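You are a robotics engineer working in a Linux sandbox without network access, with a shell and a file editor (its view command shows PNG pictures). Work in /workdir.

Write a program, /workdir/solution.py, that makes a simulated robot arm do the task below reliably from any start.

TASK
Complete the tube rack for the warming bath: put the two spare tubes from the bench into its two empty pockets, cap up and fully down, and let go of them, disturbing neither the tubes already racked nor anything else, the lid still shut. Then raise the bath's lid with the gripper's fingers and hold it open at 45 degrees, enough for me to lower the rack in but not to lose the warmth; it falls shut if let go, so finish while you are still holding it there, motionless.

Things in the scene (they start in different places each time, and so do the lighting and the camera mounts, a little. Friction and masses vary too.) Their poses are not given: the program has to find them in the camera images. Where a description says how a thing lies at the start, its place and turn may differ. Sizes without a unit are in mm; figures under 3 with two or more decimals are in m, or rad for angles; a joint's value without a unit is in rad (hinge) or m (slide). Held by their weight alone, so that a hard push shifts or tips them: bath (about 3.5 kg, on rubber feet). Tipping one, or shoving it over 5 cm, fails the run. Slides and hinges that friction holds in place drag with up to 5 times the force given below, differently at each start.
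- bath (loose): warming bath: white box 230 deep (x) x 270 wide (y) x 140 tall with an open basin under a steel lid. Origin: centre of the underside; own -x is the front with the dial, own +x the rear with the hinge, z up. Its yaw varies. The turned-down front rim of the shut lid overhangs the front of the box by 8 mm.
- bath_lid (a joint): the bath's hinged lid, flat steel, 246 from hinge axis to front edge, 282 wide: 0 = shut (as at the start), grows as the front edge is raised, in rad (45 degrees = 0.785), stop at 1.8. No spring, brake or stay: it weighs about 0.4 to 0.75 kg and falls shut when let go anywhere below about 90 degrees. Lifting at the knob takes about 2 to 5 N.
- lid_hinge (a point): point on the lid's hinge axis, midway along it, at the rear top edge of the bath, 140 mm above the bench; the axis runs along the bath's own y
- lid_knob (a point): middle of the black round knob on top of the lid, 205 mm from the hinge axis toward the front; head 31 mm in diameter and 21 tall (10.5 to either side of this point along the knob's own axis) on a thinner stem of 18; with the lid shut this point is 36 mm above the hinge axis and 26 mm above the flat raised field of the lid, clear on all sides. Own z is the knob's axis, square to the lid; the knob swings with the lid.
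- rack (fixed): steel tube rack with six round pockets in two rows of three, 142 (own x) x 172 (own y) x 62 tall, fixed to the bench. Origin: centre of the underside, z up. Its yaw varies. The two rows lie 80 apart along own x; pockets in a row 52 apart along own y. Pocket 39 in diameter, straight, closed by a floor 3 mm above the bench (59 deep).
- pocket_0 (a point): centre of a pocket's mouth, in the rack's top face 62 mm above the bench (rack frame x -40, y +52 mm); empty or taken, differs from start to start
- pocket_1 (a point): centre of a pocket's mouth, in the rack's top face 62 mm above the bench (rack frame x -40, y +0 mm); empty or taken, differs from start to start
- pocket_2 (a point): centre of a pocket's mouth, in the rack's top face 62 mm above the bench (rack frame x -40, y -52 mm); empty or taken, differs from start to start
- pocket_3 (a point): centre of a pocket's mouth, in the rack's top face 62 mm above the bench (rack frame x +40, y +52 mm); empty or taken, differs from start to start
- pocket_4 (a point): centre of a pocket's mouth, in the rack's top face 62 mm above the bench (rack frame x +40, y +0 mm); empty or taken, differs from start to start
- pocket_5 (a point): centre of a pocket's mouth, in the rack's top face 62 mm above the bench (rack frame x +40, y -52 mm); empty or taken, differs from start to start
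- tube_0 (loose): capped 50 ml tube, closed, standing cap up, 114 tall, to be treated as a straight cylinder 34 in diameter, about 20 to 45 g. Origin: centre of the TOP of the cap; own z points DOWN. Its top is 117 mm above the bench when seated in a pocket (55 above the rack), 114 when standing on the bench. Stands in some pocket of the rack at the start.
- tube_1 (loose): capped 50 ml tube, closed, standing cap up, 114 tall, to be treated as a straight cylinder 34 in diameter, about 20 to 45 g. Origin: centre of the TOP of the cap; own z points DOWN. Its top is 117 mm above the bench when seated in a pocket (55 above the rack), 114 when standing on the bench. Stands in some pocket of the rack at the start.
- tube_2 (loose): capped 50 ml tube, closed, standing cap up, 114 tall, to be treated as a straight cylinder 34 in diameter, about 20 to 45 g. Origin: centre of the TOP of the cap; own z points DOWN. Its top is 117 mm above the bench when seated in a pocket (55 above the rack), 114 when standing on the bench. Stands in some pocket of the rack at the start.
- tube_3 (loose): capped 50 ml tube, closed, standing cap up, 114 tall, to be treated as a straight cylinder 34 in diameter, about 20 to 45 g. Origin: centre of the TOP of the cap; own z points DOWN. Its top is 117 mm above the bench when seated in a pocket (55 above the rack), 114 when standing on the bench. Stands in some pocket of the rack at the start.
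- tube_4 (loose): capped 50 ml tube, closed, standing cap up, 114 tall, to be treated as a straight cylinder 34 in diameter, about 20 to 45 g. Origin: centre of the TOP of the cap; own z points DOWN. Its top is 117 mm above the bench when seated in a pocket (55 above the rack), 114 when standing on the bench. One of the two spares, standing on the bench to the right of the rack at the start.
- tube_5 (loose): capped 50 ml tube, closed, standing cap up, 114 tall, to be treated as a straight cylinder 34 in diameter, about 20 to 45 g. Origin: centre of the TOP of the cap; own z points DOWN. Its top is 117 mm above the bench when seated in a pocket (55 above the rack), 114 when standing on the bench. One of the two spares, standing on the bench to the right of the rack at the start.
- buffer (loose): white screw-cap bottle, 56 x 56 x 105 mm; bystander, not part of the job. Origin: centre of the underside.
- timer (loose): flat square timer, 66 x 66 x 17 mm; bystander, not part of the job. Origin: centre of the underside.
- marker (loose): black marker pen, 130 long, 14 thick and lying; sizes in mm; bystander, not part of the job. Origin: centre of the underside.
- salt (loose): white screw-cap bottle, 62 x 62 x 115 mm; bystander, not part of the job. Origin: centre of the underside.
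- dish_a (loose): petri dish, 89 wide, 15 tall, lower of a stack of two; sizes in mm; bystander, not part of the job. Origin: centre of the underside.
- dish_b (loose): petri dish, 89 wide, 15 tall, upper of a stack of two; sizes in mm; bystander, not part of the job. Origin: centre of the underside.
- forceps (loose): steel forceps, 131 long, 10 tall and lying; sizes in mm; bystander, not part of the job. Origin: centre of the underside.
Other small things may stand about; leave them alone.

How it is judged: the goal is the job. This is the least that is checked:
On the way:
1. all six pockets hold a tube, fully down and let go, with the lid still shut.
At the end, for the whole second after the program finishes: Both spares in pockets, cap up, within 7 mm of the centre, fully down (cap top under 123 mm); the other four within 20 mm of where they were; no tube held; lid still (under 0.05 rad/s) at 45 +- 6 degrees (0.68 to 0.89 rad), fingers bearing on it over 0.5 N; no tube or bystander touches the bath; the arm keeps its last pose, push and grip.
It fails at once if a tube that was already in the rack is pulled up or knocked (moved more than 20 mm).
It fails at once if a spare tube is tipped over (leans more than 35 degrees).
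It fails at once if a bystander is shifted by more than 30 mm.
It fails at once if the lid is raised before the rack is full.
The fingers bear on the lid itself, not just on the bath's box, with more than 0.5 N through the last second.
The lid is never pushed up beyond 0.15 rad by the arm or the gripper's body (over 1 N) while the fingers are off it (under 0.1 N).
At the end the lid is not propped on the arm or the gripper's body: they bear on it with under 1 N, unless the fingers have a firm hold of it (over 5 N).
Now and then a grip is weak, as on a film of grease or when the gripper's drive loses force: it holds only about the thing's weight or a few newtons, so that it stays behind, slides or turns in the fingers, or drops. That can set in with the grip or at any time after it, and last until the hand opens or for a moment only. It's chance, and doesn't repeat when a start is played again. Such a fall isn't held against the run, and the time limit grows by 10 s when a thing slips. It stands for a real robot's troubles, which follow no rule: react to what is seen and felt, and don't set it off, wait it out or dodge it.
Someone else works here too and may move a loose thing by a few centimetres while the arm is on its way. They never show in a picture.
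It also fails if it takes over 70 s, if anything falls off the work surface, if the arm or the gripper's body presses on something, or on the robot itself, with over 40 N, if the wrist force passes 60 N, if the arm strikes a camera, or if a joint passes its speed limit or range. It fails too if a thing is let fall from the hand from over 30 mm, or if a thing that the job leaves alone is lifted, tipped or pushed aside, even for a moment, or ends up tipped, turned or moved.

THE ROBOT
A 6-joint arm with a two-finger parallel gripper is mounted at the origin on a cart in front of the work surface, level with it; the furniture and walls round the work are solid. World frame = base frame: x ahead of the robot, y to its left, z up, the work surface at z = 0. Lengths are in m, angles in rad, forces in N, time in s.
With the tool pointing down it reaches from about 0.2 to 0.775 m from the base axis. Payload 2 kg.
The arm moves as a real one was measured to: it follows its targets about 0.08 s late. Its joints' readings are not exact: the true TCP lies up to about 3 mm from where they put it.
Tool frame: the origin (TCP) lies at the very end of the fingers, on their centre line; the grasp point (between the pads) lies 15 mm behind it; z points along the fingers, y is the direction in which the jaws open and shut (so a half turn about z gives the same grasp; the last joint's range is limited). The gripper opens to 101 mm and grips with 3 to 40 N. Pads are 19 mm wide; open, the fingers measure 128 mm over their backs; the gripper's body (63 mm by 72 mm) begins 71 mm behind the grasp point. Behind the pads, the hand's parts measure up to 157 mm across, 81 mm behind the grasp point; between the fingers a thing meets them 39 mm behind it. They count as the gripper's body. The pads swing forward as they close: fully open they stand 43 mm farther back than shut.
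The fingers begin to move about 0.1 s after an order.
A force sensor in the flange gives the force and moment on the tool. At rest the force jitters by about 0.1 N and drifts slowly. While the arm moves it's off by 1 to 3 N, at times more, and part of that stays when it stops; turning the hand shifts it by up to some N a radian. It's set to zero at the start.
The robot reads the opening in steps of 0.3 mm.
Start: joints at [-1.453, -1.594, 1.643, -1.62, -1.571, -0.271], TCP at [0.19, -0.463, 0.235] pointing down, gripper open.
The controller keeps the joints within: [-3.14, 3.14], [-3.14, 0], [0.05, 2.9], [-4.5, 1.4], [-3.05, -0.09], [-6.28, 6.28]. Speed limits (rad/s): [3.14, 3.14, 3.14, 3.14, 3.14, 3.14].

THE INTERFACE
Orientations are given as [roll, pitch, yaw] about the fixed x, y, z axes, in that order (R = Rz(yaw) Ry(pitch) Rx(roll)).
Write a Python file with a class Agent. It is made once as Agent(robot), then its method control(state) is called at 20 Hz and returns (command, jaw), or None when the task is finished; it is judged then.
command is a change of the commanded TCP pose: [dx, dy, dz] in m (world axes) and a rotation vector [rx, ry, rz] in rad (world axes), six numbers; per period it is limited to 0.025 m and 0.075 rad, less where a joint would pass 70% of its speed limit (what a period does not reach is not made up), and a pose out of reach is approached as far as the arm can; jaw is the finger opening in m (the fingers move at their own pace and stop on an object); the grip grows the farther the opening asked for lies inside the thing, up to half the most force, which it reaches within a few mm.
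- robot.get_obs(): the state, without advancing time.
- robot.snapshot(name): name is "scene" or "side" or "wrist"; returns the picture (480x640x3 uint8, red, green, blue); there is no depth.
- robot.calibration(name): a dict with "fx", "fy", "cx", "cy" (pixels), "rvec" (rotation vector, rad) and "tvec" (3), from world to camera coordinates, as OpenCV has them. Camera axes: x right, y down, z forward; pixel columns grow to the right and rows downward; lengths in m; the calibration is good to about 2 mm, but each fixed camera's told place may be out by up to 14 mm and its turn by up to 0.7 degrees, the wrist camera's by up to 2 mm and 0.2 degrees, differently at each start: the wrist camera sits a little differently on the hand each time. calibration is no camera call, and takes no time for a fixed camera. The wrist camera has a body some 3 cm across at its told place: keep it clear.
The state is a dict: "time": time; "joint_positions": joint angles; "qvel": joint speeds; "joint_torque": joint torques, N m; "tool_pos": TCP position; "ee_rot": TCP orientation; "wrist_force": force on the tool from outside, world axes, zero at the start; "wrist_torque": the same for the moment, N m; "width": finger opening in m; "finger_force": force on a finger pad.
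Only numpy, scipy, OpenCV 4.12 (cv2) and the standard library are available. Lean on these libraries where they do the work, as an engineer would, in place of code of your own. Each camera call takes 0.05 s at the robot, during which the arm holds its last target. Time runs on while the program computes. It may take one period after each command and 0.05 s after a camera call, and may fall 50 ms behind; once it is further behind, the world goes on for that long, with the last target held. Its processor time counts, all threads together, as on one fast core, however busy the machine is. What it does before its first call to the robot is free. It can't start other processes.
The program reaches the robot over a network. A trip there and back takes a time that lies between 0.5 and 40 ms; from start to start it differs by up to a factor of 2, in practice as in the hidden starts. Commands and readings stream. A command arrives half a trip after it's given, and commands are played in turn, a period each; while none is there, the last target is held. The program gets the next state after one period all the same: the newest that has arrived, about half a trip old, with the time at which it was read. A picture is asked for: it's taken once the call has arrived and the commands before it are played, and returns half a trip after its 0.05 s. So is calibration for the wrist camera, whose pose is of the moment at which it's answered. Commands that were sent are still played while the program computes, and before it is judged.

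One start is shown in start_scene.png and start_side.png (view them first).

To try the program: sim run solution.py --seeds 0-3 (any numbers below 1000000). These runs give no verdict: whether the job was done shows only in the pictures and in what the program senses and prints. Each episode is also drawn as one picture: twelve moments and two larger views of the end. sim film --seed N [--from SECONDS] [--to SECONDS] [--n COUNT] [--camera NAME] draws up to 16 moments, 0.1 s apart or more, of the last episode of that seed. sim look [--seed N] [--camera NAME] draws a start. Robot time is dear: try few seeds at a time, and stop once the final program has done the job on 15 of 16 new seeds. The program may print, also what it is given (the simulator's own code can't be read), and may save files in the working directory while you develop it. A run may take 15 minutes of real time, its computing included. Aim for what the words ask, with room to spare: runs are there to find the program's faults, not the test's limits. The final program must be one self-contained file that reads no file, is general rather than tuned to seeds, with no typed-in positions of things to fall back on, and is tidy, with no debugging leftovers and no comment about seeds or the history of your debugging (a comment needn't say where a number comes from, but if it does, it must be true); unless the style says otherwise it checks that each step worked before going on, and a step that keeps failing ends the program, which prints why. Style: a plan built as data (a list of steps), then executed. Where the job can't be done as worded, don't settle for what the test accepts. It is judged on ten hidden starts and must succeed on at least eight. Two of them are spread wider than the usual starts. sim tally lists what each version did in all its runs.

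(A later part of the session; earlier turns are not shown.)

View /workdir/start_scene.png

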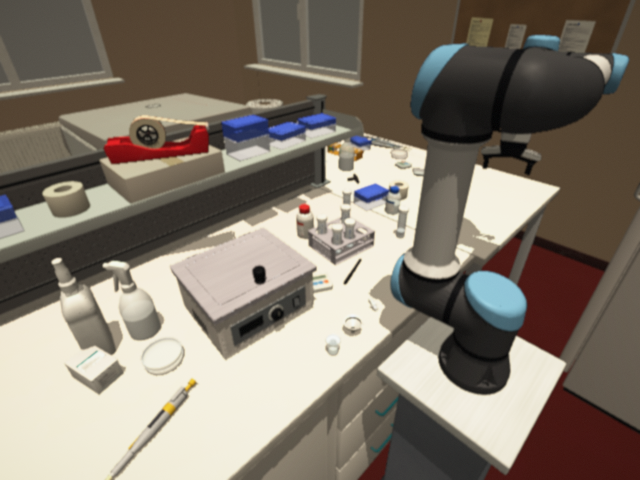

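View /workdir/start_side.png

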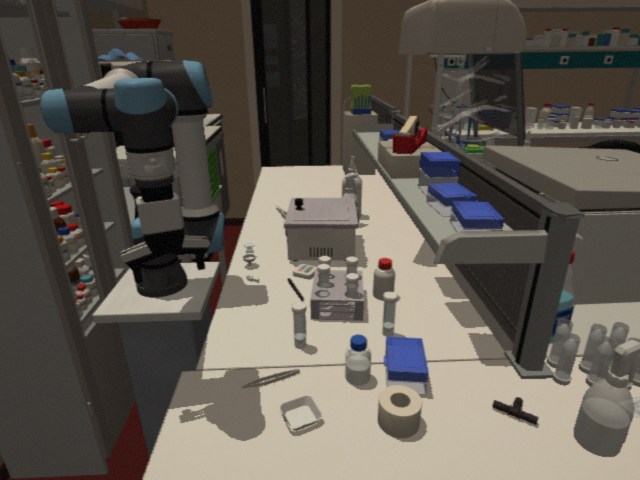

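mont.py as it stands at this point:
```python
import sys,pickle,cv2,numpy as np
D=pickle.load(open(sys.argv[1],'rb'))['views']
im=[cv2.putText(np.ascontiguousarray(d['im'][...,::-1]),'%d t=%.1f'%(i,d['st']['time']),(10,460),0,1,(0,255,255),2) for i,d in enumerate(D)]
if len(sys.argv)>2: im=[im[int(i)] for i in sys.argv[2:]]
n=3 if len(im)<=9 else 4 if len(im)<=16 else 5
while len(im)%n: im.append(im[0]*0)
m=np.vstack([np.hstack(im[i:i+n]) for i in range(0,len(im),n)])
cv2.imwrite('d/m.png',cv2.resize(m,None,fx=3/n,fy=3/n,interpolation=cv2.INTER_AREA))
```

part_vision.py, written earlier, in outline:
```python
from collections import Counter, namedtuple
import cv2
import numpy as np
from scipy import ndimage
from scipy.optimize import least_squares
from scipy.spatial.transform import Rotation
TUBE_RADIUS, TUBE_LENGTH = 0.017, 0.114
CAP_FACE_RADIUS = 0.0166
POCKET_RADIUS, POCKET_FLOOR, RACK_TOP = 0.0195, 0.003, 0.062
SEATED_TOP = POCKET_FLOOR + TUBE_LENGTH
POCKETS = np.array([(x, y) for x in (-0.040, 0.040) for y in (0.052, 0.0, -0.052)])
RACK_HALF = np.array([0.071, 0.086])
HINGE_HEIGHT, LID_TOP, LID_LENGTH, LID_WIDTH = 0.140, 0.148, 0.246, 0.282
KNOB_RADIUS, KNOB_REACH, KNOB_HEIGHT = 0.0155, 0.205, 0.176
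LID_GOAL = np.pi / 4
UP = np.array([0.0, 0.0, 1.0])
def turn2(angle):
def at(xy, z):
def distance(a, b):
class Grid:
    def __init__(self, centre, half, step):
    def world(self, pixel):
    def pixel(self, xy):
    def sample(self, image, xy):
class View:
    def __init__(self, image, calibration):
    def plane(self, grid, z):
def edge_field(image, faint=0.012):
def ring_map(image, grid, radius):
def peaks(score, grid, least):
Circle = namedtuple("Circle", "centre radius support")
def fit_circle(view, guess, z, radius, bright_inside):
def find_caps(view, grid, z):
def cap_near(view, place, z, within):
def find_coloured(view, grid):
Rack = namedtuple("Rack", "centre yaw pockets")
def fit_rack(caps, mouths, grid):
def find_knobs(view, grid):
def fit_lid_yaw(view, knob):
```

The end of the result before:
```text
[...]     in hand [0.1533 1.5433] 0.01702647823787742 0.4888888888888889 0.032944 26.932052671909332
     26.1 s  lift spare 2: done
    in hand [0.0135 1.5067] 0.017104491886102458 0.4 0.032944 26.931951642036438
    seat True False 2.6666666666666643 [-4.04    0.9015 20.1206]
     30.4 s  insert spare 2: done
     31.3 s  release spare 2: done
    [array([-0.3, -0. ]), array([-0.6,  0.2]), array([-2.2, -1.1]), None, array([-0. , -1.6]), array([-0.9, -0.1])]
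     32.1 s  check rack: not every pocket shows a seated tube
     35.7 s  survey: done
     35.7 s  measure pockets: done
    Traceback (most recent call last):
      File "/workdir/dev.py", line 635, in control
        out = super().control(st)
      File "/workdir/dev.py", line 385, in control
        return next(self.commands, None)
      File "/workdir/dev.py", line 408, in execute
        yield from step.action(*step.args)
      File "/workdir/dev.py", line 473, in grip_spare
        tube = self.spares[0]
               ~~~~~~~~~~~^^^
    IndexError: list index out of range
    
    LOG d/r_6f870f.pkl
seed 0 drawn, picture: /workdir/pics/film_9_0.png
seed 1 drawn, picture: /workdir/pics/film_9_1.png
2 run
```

```bash
cd /workdir; python3 mont.py d/r_7bdd3e.pkl 0 1 2 3 4 5; cp d/m.png d/m0.png; python3 mont.py d/r_6f870f.pkl 0 1 2 9 10 11 12 13 14 15 18 19 21
```

View /workdir/d/m0.png

View /workdir/d/m.png

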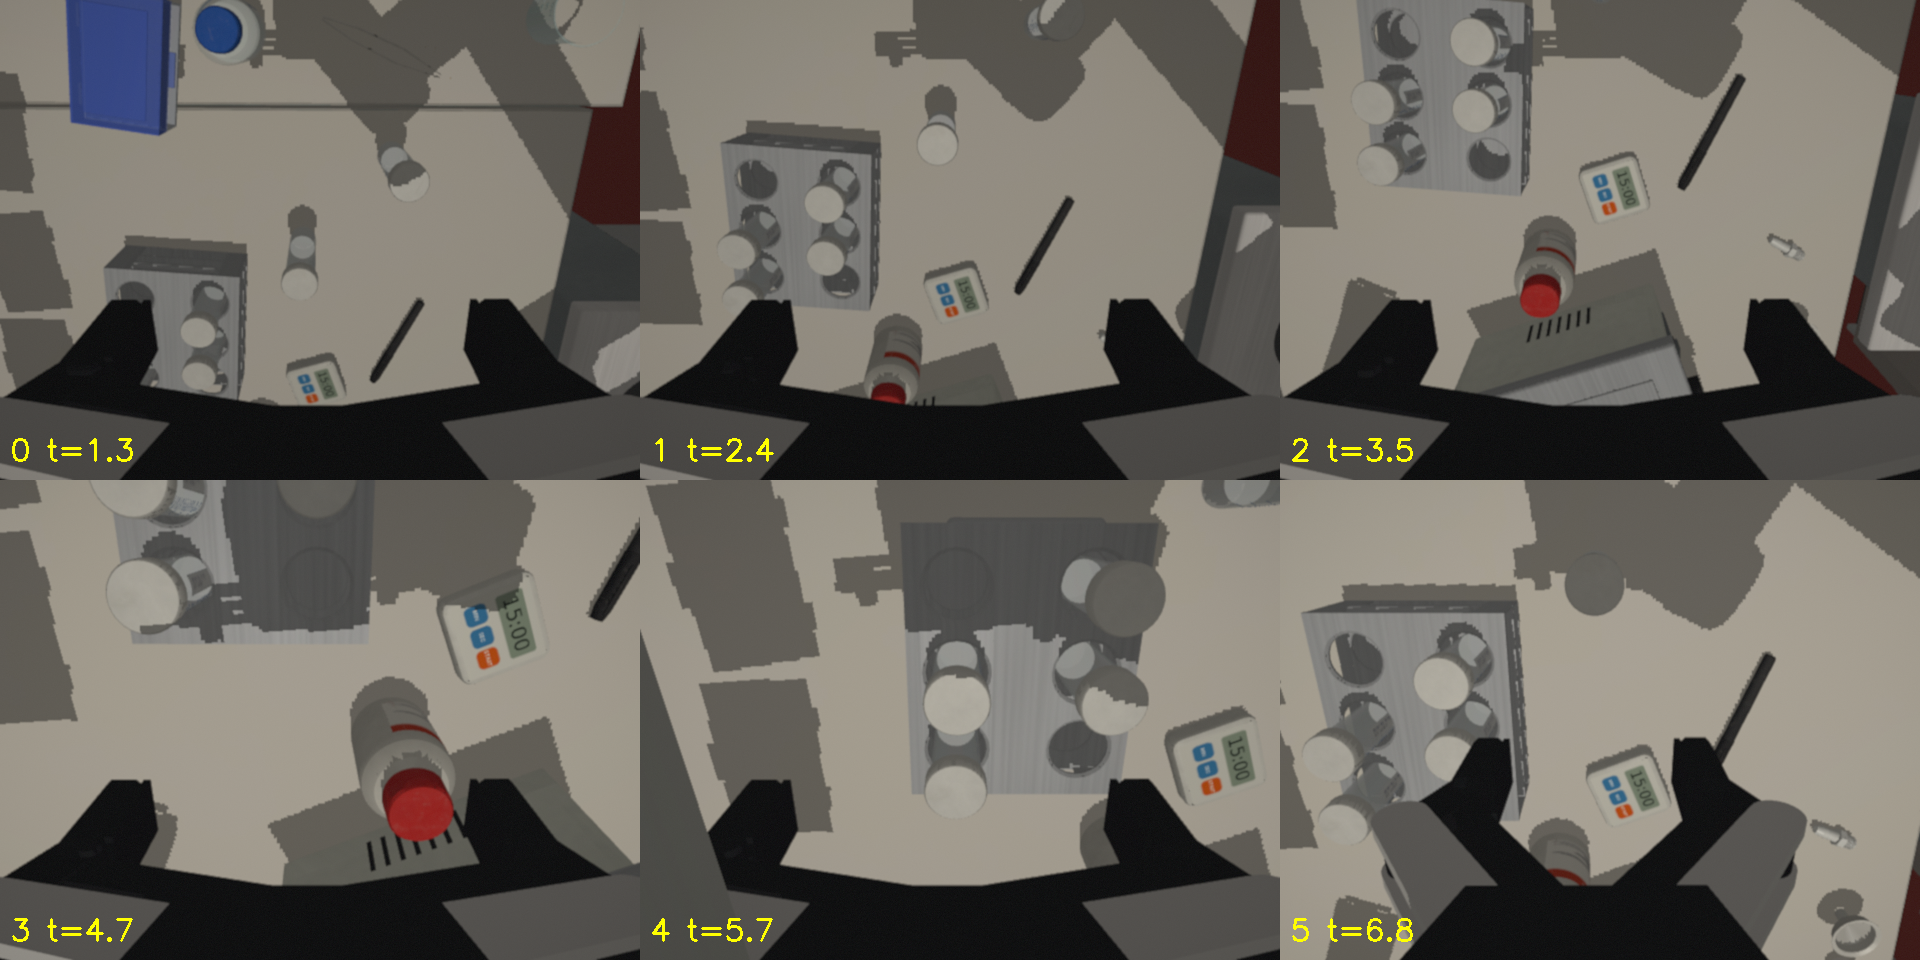

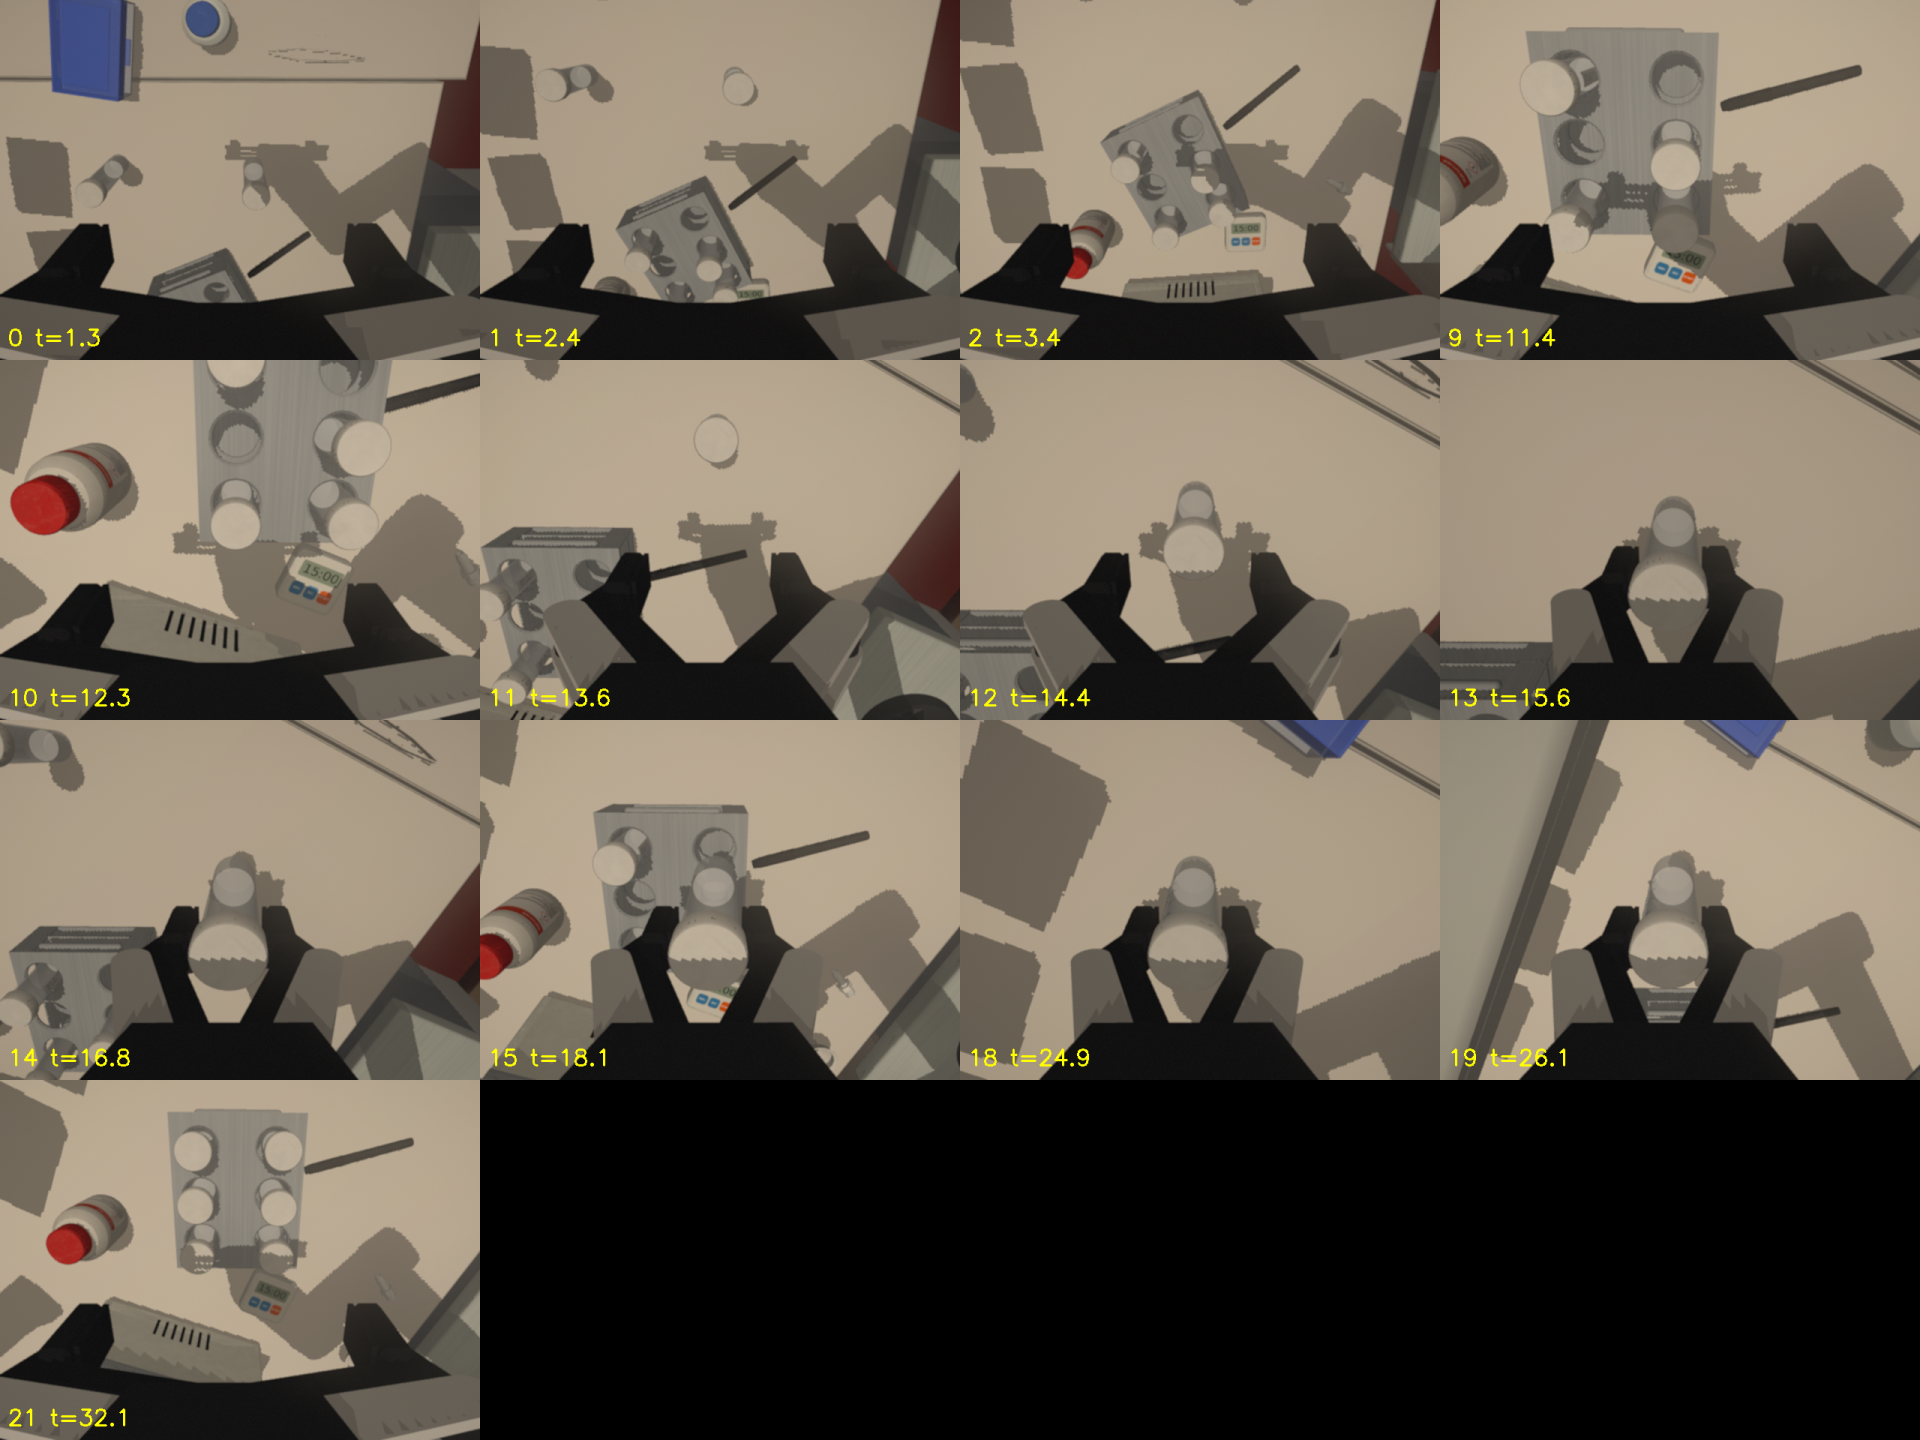

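```bash
cd /workdir; cat > v2.py <<'E'
from part_vision import *
import pickle
np.set_printoptions(precision=4,suppress=True)
def ray(v,u,w): d=v.rot.T@np.linalg.inv(v.matrix)@[u,w,1]; return d
A=pickle.load(open('d/r_7bdd3e.pkl','rb'))['views'];B=pickle.load(open('d/r_6f870f.pkl','rb'))['views']
P=pickle.load(open('d/p1_428904.pkl','rb'))
for nm,d,px in (('a',A[4],[(0,140),(100,440)]),('b',B[19],[(208,0),(70,370)])):
    v=View(d['im'],d['c'])
    for p in px:
        r=ray(v,*p); print(nm,v.eye,[ (v.eye+r*(z-v.eye[2])/r[2])[:2] for z in (.2,.25,.3)])
cv2.imwrite('d/m.png',np.hstack([cv2.resize(P[0]['im'][100:400,320:640,::-1],None,fx=3,fy=3,interpolation=cv2.INTER_CUBIC),cv2.resize(P[1]['im'][50:350,80:400,::-1],None,fx=3,fy=3,interpolation=cv2.INTER_CUBIC)]))
E
python3 v2.py
```

View /workdir/d/m.png

View /workdir/pics/film_9_1.png

```text
a [ 0.67   -0.2425  0.3395] [array([ 0.7673, -0.2246]), array([ 0.7325, -0.231 ]), array([ 0.6976, -0.2374])]
a [ 0.67   -0.2425  0.3395] [array([ 0.7666, -0.1074]), array([ 0.732 , -0.1558]), array([ 0.6974, -0.2042])]
b [ 0.6907 -0.3553  0.3866] [array([ 0.7342, -0.3528]), array([ 0.7225, -0.3535]), array([ 0.7109, -0.3541])]
b [ 0.6907 -0.3553  0.3866] [array([ 0.7376, -0.1714]), array([ 0.7251, -0.2207]), array([ 0.7125, -0.27  ])]
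```

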